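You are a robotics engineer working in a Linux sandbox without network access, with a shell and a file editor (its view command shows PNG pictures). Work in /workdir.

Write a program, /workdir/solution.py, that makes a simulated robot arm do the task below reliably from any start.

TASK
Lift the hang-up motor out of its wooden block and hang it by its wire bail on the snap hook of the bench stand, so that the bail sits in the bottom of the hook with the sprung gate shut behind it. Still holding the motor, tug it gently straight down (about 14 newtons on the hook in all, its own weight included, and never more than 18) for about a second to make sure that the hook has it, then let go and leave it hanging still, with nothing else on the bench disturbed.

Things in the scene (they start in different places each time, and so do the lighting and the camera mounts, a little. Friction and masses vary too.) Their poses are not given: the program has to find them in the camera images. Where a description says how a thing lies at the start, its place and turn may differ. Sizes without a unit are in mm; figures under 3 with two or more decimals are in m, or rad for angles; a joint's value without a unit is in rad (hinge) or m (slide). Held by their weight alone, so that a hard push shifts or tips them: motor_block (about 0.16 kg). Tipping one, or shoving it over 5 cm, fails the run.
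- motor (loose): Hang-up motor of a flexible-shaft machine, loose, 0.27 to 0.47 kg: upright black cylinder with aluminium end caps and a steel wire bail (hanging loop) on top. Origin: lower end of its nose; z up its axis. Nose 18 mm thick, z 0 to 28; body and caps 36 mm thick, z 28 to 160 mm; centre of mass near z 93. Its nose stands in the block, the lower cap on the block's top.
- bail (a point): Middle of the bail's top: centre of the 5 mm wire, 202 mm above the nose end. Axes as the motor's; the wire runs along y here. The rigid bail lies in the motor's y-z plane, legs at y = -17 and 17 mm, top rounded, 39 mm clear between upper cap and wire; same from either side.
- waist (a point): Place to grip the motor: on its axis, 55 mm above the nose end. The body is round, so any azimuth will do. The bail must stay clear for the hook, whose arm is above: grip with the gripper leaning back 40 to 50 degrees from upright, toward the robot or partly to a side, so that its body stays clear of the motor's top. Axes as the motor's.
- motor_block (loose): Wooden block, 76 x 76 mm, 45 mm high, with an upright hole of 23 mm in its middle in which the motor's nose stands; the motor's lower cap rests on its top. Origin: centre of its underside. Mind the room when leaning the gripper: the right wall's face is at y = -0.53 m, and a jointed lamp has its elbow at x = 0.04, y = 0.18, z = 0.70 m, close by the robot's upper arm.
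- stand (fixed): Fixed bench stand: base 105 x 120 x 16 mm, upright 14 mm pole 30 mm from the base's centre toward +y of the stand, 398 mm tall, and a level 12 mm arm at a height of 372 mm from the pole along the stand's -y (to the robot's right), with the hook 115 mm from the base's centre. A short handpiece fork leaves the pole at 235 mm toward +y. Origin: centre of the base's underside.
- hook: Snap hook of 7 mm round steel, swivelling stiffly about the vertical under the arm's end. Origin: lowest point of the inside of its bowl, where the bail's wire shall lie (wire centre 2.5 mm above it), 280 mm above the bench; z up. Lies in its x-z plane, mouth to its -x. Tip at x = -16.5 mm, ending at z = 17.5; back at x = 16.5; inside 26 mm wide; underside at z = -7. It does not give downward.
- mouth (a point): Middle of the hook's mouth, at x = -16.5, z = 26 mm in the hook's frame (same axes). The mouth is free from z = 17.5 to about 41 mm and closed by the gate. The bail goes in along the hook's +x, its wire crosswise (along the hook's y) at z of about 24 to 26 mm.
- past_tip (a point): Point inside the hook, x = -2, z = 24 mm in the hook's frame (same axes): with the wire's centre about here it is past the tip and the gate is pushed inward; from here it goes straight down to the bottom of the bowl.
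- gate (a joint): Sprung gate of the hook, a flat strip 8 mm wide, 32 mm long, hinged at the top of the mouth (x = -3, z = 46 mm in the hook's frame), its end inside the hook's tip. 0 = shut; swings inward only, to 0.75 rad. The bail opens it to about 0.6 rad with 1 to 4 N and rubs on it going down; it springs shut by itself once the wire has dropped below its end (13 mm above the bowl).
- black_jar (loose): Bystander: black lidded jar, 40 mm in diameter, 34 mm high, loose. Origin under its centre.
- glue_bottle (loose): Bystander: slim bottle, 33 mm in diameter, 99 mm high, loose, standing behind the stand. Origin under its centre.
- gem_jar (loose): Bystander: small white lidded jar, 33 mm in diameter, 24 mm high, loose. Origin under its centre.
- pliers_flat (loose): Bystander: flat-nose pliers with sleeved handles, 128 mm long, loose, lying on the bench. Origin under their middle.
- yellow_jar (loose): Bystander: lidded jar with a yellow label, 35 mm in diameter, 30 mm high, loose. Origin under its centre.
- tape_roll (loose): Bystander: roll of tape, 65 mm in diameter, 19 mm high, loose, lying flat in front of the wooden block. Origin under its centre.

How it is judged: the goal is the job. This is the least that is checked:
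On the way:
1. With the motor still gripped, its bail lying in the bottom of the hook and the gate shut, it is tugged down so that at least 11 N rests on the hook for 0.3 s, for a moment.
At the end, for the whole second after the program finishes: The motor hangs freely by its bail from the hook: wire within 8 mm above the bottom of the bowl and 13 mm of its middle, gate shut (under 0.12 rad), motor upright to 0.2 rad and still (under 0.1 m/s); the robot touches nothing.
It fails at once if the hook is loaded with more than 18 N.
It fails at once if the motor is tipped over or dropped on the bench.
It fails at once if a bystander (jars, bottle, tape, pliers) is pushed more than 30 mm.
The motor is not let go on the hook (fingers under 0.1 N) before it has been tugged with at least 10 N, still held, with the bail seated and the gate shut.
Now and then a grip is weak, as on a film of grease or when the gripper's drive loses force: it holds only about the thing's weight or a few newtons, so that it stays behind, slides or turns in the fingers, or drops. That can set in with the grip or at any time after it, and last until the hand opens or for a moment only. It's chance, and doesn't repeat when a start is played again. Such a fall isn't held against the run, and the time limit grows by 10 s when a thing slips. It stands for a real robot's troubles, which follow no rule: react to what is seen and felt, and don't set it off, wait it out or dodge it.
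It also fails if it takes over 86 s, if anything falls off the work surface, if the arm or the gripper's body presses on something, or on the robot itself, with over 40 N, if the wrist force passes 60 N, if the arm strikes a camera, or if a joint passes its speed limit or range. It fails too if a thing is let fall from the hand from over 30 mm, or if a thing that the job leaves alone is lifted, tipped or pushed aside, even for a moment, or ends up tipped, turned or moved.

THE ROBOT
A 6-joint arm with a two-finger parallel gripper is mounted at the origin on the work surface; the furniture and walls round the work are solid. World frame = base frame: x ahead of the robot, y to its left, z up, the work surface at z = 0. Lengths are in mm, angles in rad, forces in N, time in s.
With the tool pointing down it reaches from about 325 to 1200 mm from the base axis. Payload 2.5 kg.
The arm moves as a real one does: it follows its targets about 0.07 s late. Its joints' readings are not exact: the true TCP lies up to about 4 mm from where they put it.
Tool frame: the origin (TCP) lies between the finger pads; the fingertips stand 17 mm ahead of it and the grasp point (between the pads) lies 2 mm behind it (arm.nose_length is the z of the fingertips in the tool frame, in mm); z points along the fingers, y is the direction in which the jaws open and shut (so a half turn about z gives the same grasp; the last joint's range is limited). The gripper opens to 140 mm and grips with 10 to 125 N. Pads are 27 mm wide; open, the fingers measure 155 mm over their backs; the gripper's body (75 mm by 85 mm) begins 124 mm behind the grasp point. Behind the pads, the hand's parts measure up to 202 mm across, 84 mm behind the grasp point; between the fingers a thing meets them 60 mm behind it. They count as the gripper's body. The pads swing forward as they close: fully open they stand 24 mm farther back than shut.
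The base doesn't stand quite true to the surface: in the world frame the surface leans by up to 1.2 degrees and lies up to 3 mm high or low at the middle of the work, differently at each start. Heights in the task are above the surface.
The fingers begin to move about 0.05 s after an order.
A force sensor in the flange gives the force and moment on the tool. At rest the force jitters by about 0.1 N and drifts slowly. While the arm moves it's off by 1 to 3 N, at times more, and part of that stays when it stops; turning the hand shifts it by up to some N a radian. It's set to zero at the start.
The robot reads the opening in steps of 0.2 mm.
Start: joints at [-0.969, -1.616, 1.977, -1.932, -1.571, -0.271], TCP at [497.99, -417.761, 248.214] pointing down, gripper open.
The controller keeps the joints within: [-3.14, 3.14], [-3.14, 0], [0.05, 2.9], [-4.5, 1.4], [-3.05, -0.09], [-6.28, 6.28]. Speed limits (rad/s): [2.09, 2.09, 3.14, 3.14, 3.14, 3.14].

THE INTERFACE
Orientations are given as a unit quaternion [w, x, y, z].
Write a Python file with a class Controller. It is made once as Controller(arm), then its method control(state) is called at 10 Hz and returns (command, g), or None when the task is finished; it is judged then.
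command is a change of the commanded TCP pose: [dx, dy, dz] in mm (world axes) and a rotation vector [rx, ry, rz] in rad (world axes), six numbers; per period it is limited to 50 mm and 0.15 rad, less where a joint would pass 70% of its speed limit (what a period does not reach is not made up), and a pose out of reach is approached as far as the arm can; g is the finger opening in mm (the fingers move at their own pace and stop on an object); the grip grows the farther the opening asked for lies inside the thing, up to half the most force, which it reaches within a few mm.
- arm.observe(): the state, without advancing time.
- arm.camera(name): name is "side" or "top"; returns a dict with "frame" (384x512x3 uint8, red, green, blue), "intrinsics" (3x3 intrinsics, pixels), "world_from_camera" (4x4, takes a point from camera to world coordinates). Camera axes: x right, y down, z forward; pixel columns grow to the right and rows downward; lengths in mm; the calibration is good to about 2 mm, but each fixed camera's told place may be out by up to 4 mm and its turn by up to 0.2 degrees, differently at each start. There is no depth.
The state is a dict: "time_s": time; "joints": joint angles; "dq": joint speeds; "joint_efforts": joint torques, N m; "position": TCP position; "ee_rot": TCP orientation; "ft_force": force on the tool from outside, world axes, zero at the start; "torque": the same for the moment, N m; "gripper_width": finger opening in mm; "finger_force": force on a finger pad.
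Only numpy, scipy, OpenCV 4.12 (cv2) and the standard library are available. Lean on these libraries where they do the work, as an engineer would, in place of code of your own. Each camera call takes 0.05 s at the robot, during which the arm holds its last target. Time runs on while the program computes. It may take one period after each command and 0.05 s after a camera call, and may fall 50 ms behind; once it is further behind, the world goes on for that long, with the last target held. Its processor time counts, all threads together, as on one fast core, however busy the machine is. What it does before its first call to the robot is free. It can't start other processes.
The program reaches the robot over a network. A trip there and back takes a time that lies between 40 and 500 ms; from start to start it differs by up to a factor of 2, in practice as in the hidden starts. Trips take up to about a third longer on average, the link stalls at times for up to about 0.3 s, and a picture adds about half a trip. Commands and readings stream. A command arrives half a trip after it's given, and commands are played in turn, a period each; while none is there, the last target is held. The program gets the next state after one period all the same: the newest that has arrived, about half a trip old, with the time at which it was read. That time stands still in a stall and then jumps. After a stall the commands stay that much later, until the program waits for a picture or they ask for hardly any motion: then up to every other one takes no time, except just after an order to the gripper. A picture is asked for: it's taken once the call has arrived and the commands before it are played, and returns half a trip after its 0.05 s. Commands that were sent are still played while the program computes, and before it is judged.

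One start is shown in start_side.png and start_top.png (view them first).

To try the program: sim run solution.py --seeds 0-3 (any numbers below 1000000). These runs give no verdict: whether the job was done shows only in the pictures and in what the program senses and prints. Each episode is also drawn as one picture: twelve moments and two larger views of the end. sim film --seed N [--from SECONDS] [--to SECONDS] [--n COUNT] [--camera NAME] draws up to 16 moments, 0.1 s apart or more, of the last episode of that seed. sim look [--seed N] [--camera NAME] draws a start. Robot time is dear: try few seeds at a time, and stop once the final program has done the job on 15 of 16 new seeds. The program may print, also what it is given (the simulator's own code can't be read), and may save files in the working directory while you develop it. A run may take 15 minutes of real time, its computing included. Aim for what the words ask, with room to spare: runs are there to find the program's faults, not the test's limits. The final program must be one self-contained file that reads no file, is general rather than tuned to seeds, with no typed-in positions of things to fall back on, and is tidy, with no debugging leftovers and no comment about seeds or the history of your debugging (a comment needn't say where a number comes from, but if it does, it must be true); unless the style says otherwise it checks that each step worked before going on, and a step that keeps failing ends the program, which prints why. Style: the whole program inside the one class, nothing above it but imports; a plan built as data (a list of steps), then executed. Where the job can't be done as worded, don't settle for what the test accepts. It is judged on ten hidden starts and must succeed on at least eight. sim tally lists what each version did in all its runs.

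View /workdir/start_side.png

View /workdir/start_top.png

```bash
cd /workdir; ls -la; sim --help; sim run --help; sim look --help; sim film --help; python3 -c "import scipy,sys;print(scipy.__version__,sys.version)"; nproc
```

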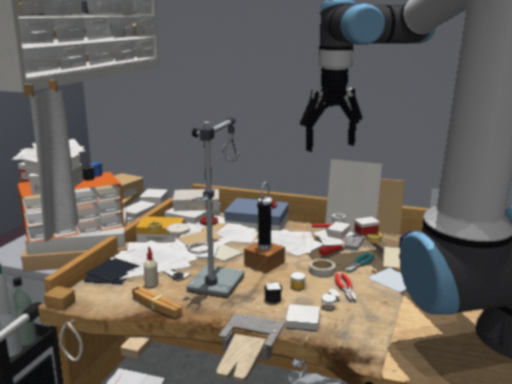

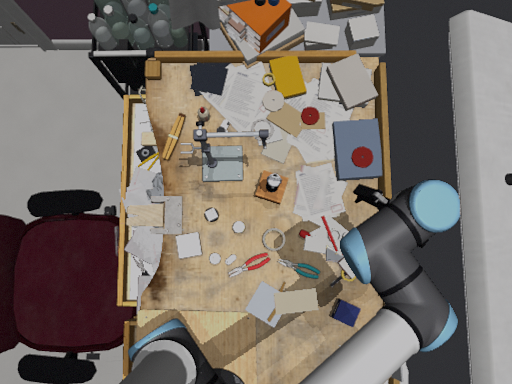

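```text
total 544
drwxr-xr-x  3 agent agent   4096 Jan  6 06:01 .
drwxr-xr-x 23 root  root    4096 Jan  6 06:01 ..
drwxr-xr-x  2 agent agent   4096 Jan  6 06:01 pics
-rw-r--r--  1 agent agent 248038 Jan  1  1970 start_side.png
-rw-r--r--  1 agent agent 292040 Jan  1  1970 start_top.png
usage: sim [-h] {run,look,film,tally} ...

positional arguments:
  {run,look,film,tally}

options:
  -h, --help            show this help message and exit
usage: sim run [-h] [--seeds SEEDS] [--film] program

positional arguments:
  program

options:
  -h, --help     show this help message and exit
  --seeds SEEDS
  --film
usage: sim look [-h] [--seed SEED] [--camera CAMERA]

options:
  -h, --help       show this help message and exit
  --seed SEED
  --camera CAMERA
usage: sim film [-h] [--seed SEED] [--from START] [--to STOP] [--n N]
                [--camera CAMERA]

options:
  -h, --help       show this help message and exit
  --seed SEED
  --from START
  --to STOP
  --n N
  --camera CAMERA
1.16.1 3.13.15 (main, Aug  5 2026, 12:25:43) [GCC 15.3.0]
4
```

```bash
cd /workdir; mkdir -p data; cat > probe.py <<'E'
import numpy as np, pickle, time, os
class Controller:
    def __init__(s, arm):
        s.arm=arm
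        print([a for a in dir(arm) if not a.startswith('_')])
        st=arm.observe(); print(st)
        d={'st':st}
        for n in ('side','top'):
            d[n]=arm.camera(n); print(n,d[n]['intrinsics'],d[n]['world_from_camera'].round(3), arm.observe()['time_s'])
        d['side2']=arm.camera('side')
        pickle.dump(d,open('data/p%d.pkl'%len([f for f in os.listdir('data') if f[0]=='p']),'wb'))
    def control(s,st):
        print(st['time_s'])
        return None
E
sim run probe.py --seeds 0-1; ls data pics; sim look --seed 2; sim tally
```

```text
seed 0: ran (2.4 s)
  peaks (forces smoothed over 0.04 s; joint_speed as a share of its limit): {'wrist_N': 0.05, 'joint_speed': 0.0}
  printed:
    ['MotionError', 'camera', 'nose_length', 'observe']
    {'time_s': 0.0, 'joints': array([-0.96900427, -1.61630227,  1.97740821, -1.9318984 , -1.57080027,
           -0.27101122]), 'dq': array([ 6.91758882e-04, -2.85843808e-06, -1.19990139e-03, -5.55435984e-04,
           -6.09419769e-04, -2.86427736e-05]), 'joint_efforts': array([-5.46835487e-01, -3.95695841e+01, -4.48860839e+01, -4.29568062e+00,
           -1.78344687e-02,  1.34063887e-03]), 'position': array([ 497.98522743, -417.75857222,  248.20947902]), 'ee_rot': array([ 4.85802639e-07,  9.39716330e-01, -3.41954995e-01, -2.71431484e-06]), 'ft_force': array([0., 0., 0.]), 'torque': array([-3.11766288e-05, -4.38665128e-04,  2.65353098e-04]), 'finger_force': 0.0, 'gripper_width': 140.017}
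    side [[555.06198905   0.         256.1417229 ]
     [  0.         555.06198905 192.32692606]
     [  0.           0.           1.        ]] [[-9.430000e-01 -8.600000e-02  3.220000e-01  1.573110e+02]
     [-3.330000e-01  2.960000e-01 -8.950000e-01  1.073078e+03]
     [-1.800000e-02 -9.510000e-01 -3.070000e-01  6.125840e+02]
     [ 0.000000e+00  0.000000e+00  0.000000e+00  1.000000e+00]] 0.25
    top [[515.04614328   0.         256.22073118]
     [  0.         515.04614328 179.75192249]
     [  0.           0.           1.        ]] [[ 4.000000e-03 -9.910000e-01  1.370000e-01  4.262190e+02]
     [-1.000000e+00 -3.000000e-03  9.000000e-03 -1.066840e+02]
     [-9.000000e-03 -1.370000e-01 -9.910000e-01  1.503284e+03]
     [ 0.000000e+00  0.000000e+00  0.000000e+00  1.000000e+00]] 0.6
    1.0
seed 1: ran (2.14 s)
  peaks (forces smoothed over 0.04 s; joint_speed as a share of its limit): {'wrist_N': 0.03, 'joint_speed': 0.0}
  printed:
    ['MotionError', 'camera', 'nose_length', 'observe']
    {'time_s': 0.0, 'joints': array([-0.96899906, -1.61629731,  1.97740085, -1.93190355, -1.57079879,
           -0.2709973 ]), 'dq': array([-0.00013388,  0.00010885, -0.00060612, -0.0001798 ,  0.00180174,
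            0.00099391]), 'joint_efforts': array([ 3.02278664e-01, -3.96433623e+01, -4.48650124e+01, -4.29264309e+00,
            3.41069388e-02,  3.28943809e-03]), 'position': array([ 497.99128022, -417.76072968,  248.21179521]), 'ee_rot': array([ 2.07103227e-06,  9.39714839e-01, -3.41959092e-01,  7.80999258e-07]), 'ft_force': array([0., 0., 0.]), 'torque': array([0.00508438, 0.00338939, 0.00191585]), 'finger_force': 0.0, 'gripper_width': 140.017}
    side [[555.06198905   0.         256.1417229 ]
     [  0.         555.06198905 192.32692606]
     [  0.           0.           1.        ]] [[-9.480000e-01 -1.100000e-01  2.980000e-01  1.849390e+02]
     [-3.180000e-01  3.040000e-01 -8.980000e-01  1.085705e+03]
     [ 8.000000e-03 -9.460000e-01 -3.230000e-01  6.249830e+02]
     [ 0.000000e+00  0.000000e+00  0.000000e+00  1.000000e+00]] 0.1917
    top [[515.04614328   0.         256.22073118]
     [  0.         515.04614328 179.75192249]
     [  0.           0.           1.        ]] [[-1.900000e-02 -9.950000e-01  9.600000e-02  4.527690e+02]
     [-1.000000e+00  1.800000e-02 -9.000000e-03 -9.975400e+01]
     [ 7.000000e-03 -9.600000e-02 -9.950000e-01  1.499987e+03]
     [ 0.000000e+00  0.000000e+00  0.000000e+00  1.000000e+00]] 0.4833
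    0.75
2 run
data:
p0.pkl
p1.pkl

pics:
picture: /workdir/pics/look_1.png
version 1, probe.py: 2 runs, on seeds 0-1; peak wrist force 0 N, highest fall 0 mm, largest shift of a thing to be left alone 0 mm
The program as it stands hasn't run.
```

```bash
cd /workdir; sed -i '/print(\[a/d; s/; print(st)//; s/; print(n,d.*//; /print(st\[/d' probe.py; sim run probe.py --seeds 2-9 | grep -v peaks; cat > v.py <<'E'
import pickle,cv2,numpy as np
for i in (0,1):
    d=pickle.load(open(f'data/p{i}.pkl','rb'))
    a=d['side']['frame'][100:320,170:340];b=d['top']['frame'][90:240,170:320]
    print((d['side']['frame'].astype(float)-d['side2']['frame']).std())
    a=cv2.resize(a,None,fx=5,fy=5,interpolation=cv2.INTER_CUBIC);b=cv2.resize(b,(1100,1100),interpolation=cv2.INTER_CUBIC)
    cv2.imwrite(f'v{i}.png',np.hstack([a,b])[...,::-1])
E
python3 v.py
```

View /workdir/v0.png

View /workdir/v1.png

View /workdir/pics/look_1.png

```text
seed 2: ran (2.43 s)
seed 3: ran (2.16 s)
seed 4: ran (2.2 s)
seed 5: ran (2.39 s)
seed 6: ran (2.16 s)
seed 7: ran (2.17 s)
seed 8: ran (2.28 s)
seed 9: ran (2.26 s)
8 run
1.086528638187344
1.105805600822896
```

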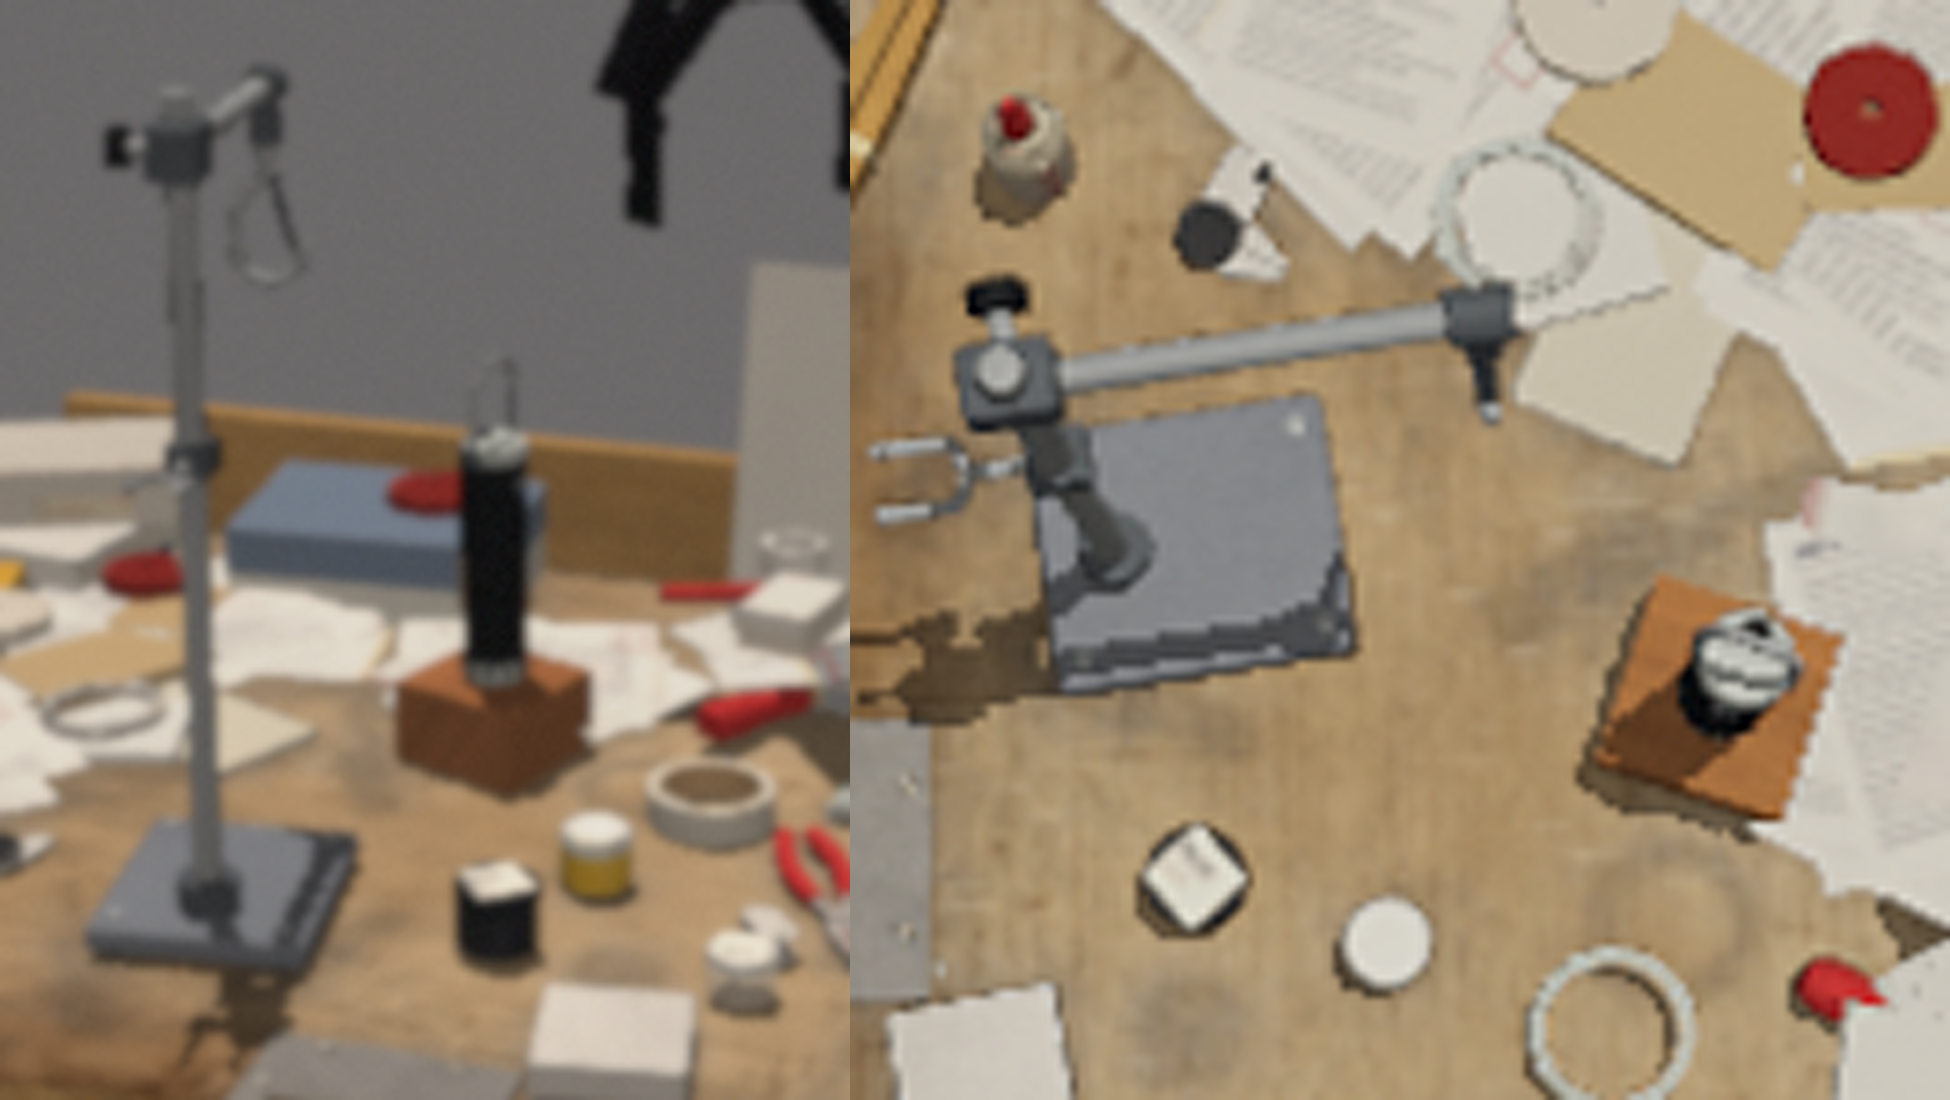

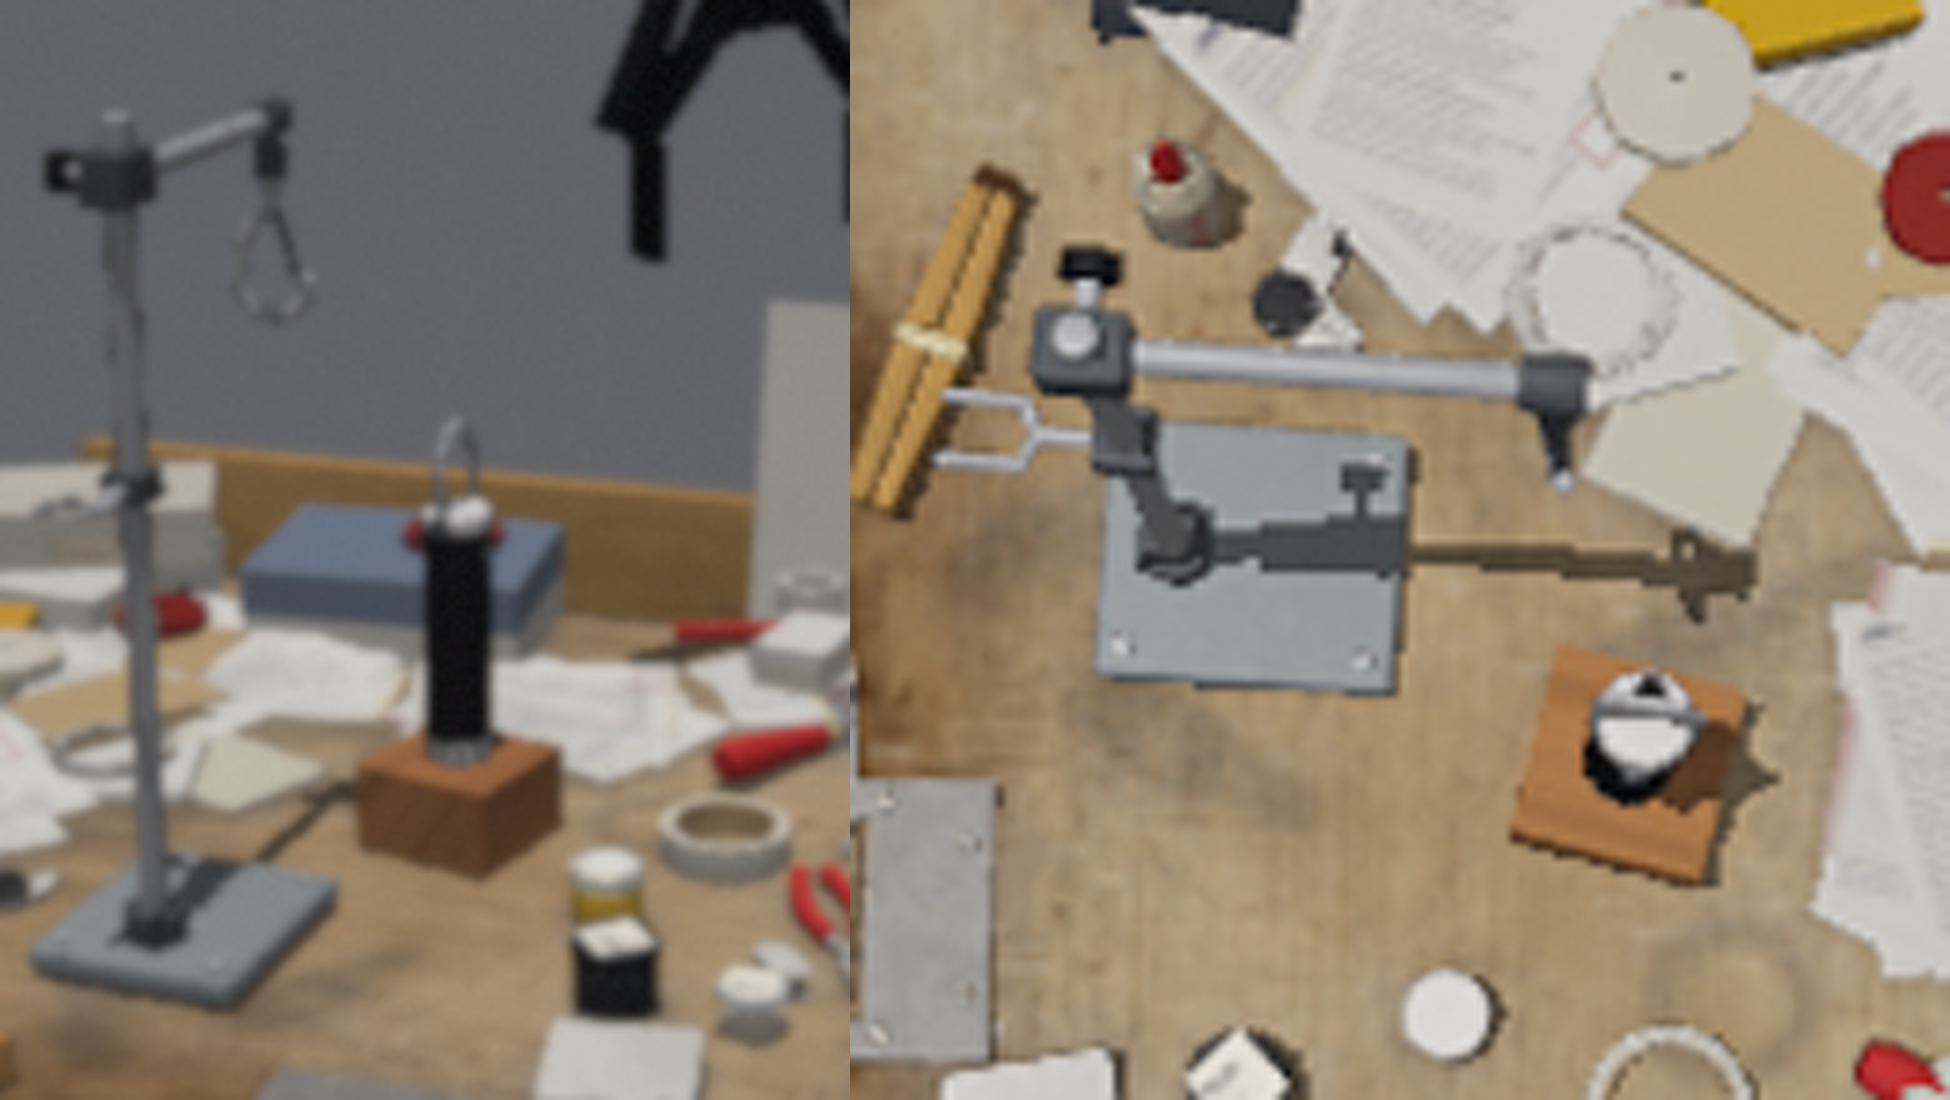

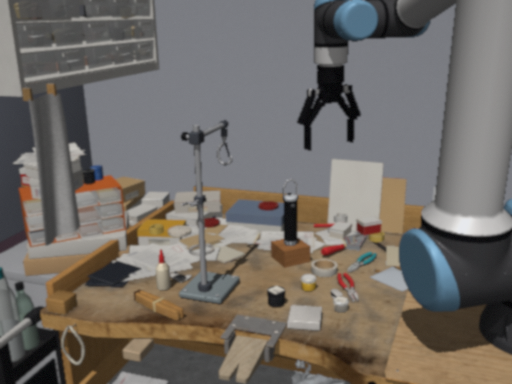

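```bash
cd /workdir; cat > v.py <<'E'
import pickle,cv2,numpy as np
A=[];B=[]
for i in range(10):
    d=pickle.load(open(f'data/p{i}.pkl','rb'))
    a=d['side']['frame'][100:320,170:320];b=d['top']['frame'][100:230,175:305]
    A.append(cv2.resize(a,None,fx=2.6,fy=2.6,interpolation=cv2.INTER_CUBIC));B.append(cv2.resize(b,None,fx=3,fy=3,interpolation=cv2.INTER_CUBIC))
for n,X in enumerate((A,B)):cv2.imwrite(f'v{n}.png',np.vstack([np.hstack(X[:5]),np.hstack(X[5:])])[...,::-1])
E
python3 v.py
```

View /workdir/v0.png

View /workdir/v1.png

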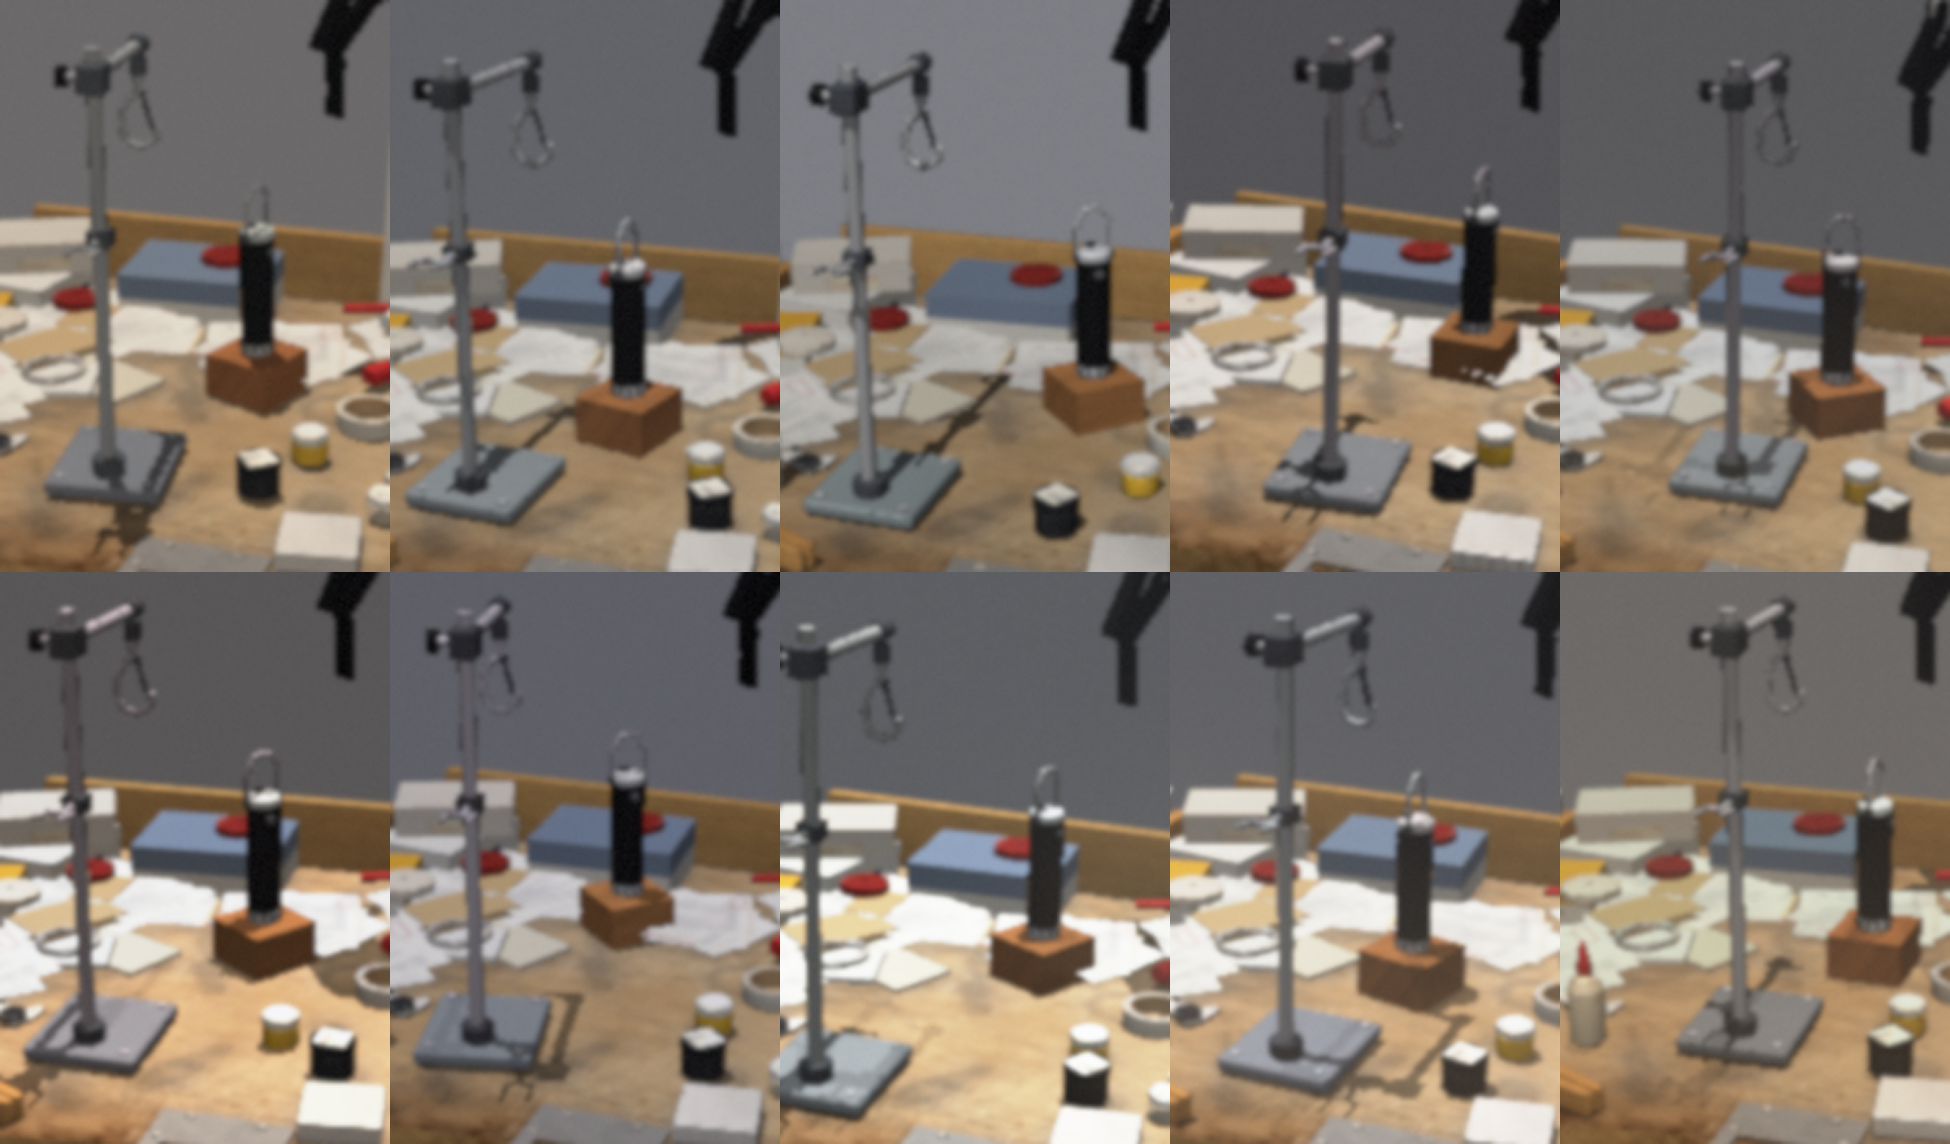

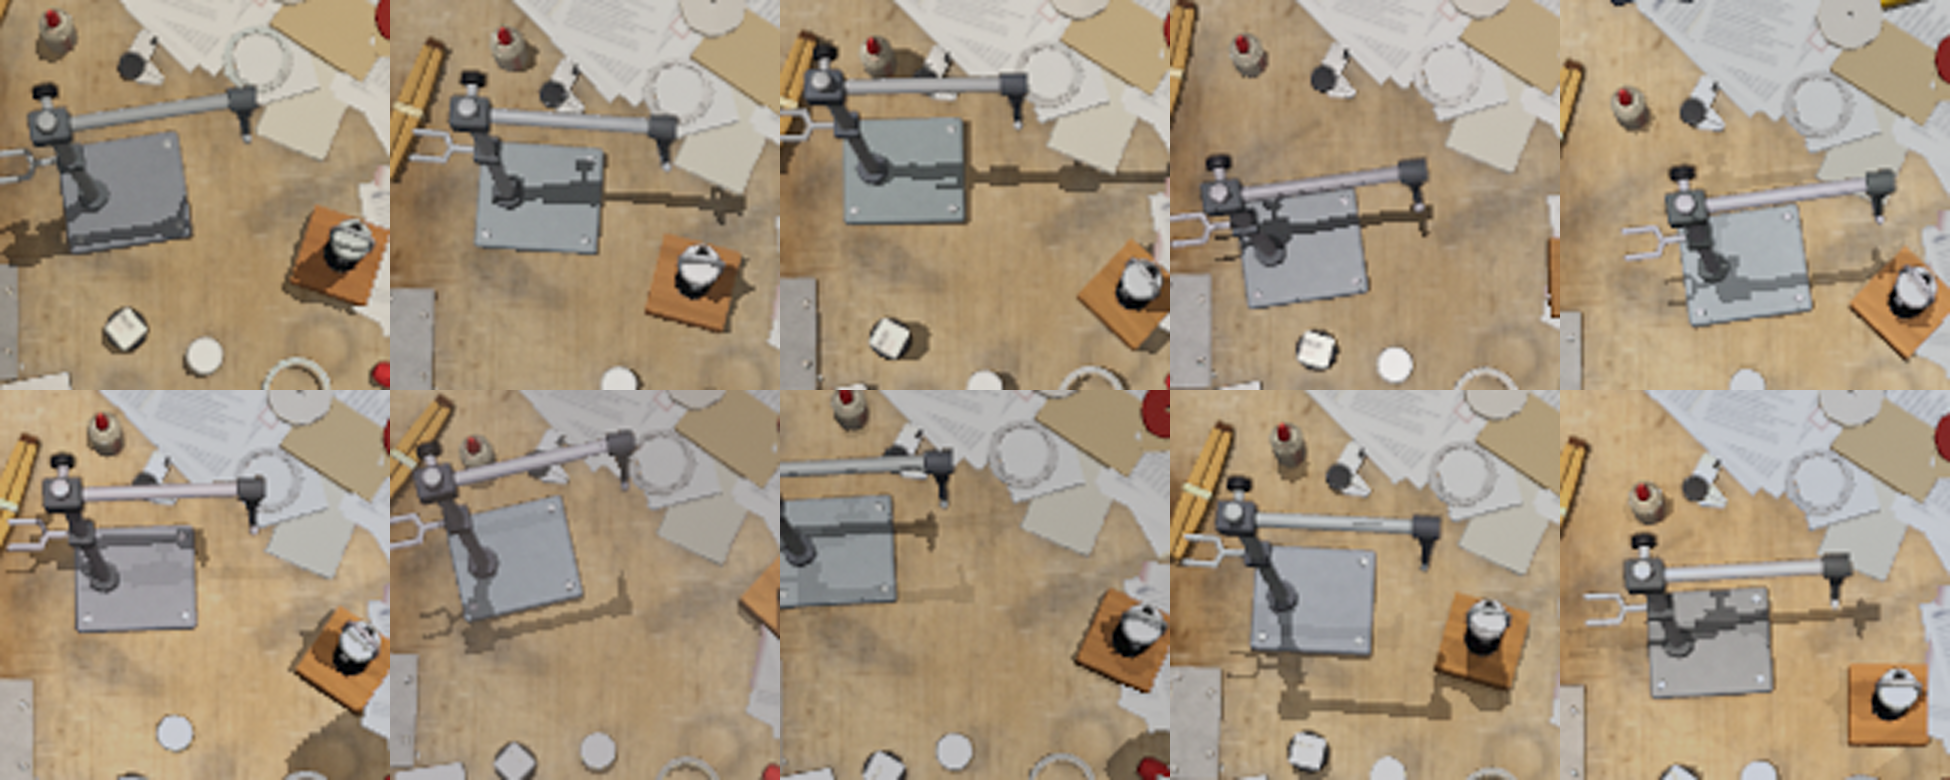

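```bash
cd /workdir; cat > v.py <<'E'
import pickle,cv2,numpy as np
def crop(f,u,v,w,h,k): return cv2.resize(f[v-h//2:v+h//2,u-w//2:u+w//2],None,fx=k,fy=k,interpolation=cv2.INTER_LANCZOS4)
D=[pickle.load(open(f'data/p{i}.pkl','rb')) for i in range(10)]
r1=[crop(D[2]['side']['frame'],214,143,64,56,10),crop(D[8]['side']['frame'],228,136,64,56,10),crop(D[2]['side']['frame'],290,200,32,56,10),crop(D[5]['side']['frame'],271,190,32,56,10)]
r2=[crop(D[2]['top']['frame'],220,130,96,56,10),crop(D[2]['top']['frame'],295,194,32,56,10),crop(D[9]['top']['frame'],288,200,32,56,10),crop(D[4]['top']['frame'],292,196,32,56,10)]
cv2.imwrite('v0.png',np.vstack([np.hstack(r1),np.hstack(r2)])[...,::-1])
def fk(q,a2,a3,d1,d4,d5,d6):
    T=np.diag([-1.,-1,1,1]);out=[]
    for t,d,a,al in zip(q,[d1,0,0,d4,d5,d6],[0,-a2,-a3,0,0,0],[np.pi/2,0,0,np.pi/2,-np.pi/2,0]):
        c,s,ca,sa=np.cos(t),np.sin(t),np.cos(al),np.sin(al)
        T=T@np.array([[c,-s*ca,s*sa,a*c],[s,c*ca,-c*sa,a*s],[0,sa,ca,d],[0,0,0,1]]);out.append(T)
    return out
q=D[0]['st']['joints']
for p in [(612.7,571.55,180.7,174.15,119.85,116.55),(612,572.3,127.3,163.9,115.7,92.2)]:
    o=fk(q,*p);print([t[:3,3].round(1) for t in o]);print(o[-1].round(3))
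E
python3 v.py
```

View /workdir/v0.png

```text
[array([  0. ,   0. , 180.7]), array([-15.8,  23. , 792.8]), array([ 286.9, -417.8,  590.8]), array([ 430.5, -319.2,  590.8]), array([ 498.3, -418. ,  590.8]), array([ 498.3, -418. ,  474.3])]
[[  -0.643   -0.766    0.     498.329]
 [  -0.766    0.643   -0.    -417.987]
 [   0.      -0.      -1.     474.284]
 [   0.       0.       0.       1.   ]]
[array([  0. ,   0. , 127.3]), array([-15.8,  22.9, 738.7]), array([ 287.3, -418.4,  536.5]), array([ 422.4, -325.6,  536.5]), array([ 487.9, -421. ,  536.5]), array([ 487.9, -421. ,  444.3])]
[[  -0.643   -0.766    0.     487.946]
 [  -0.766    0.643   -0.    -420.973]
 [   0.      -0.      -1.     444.27 ]
 [   0.       0.       0.       1.   ]]
```

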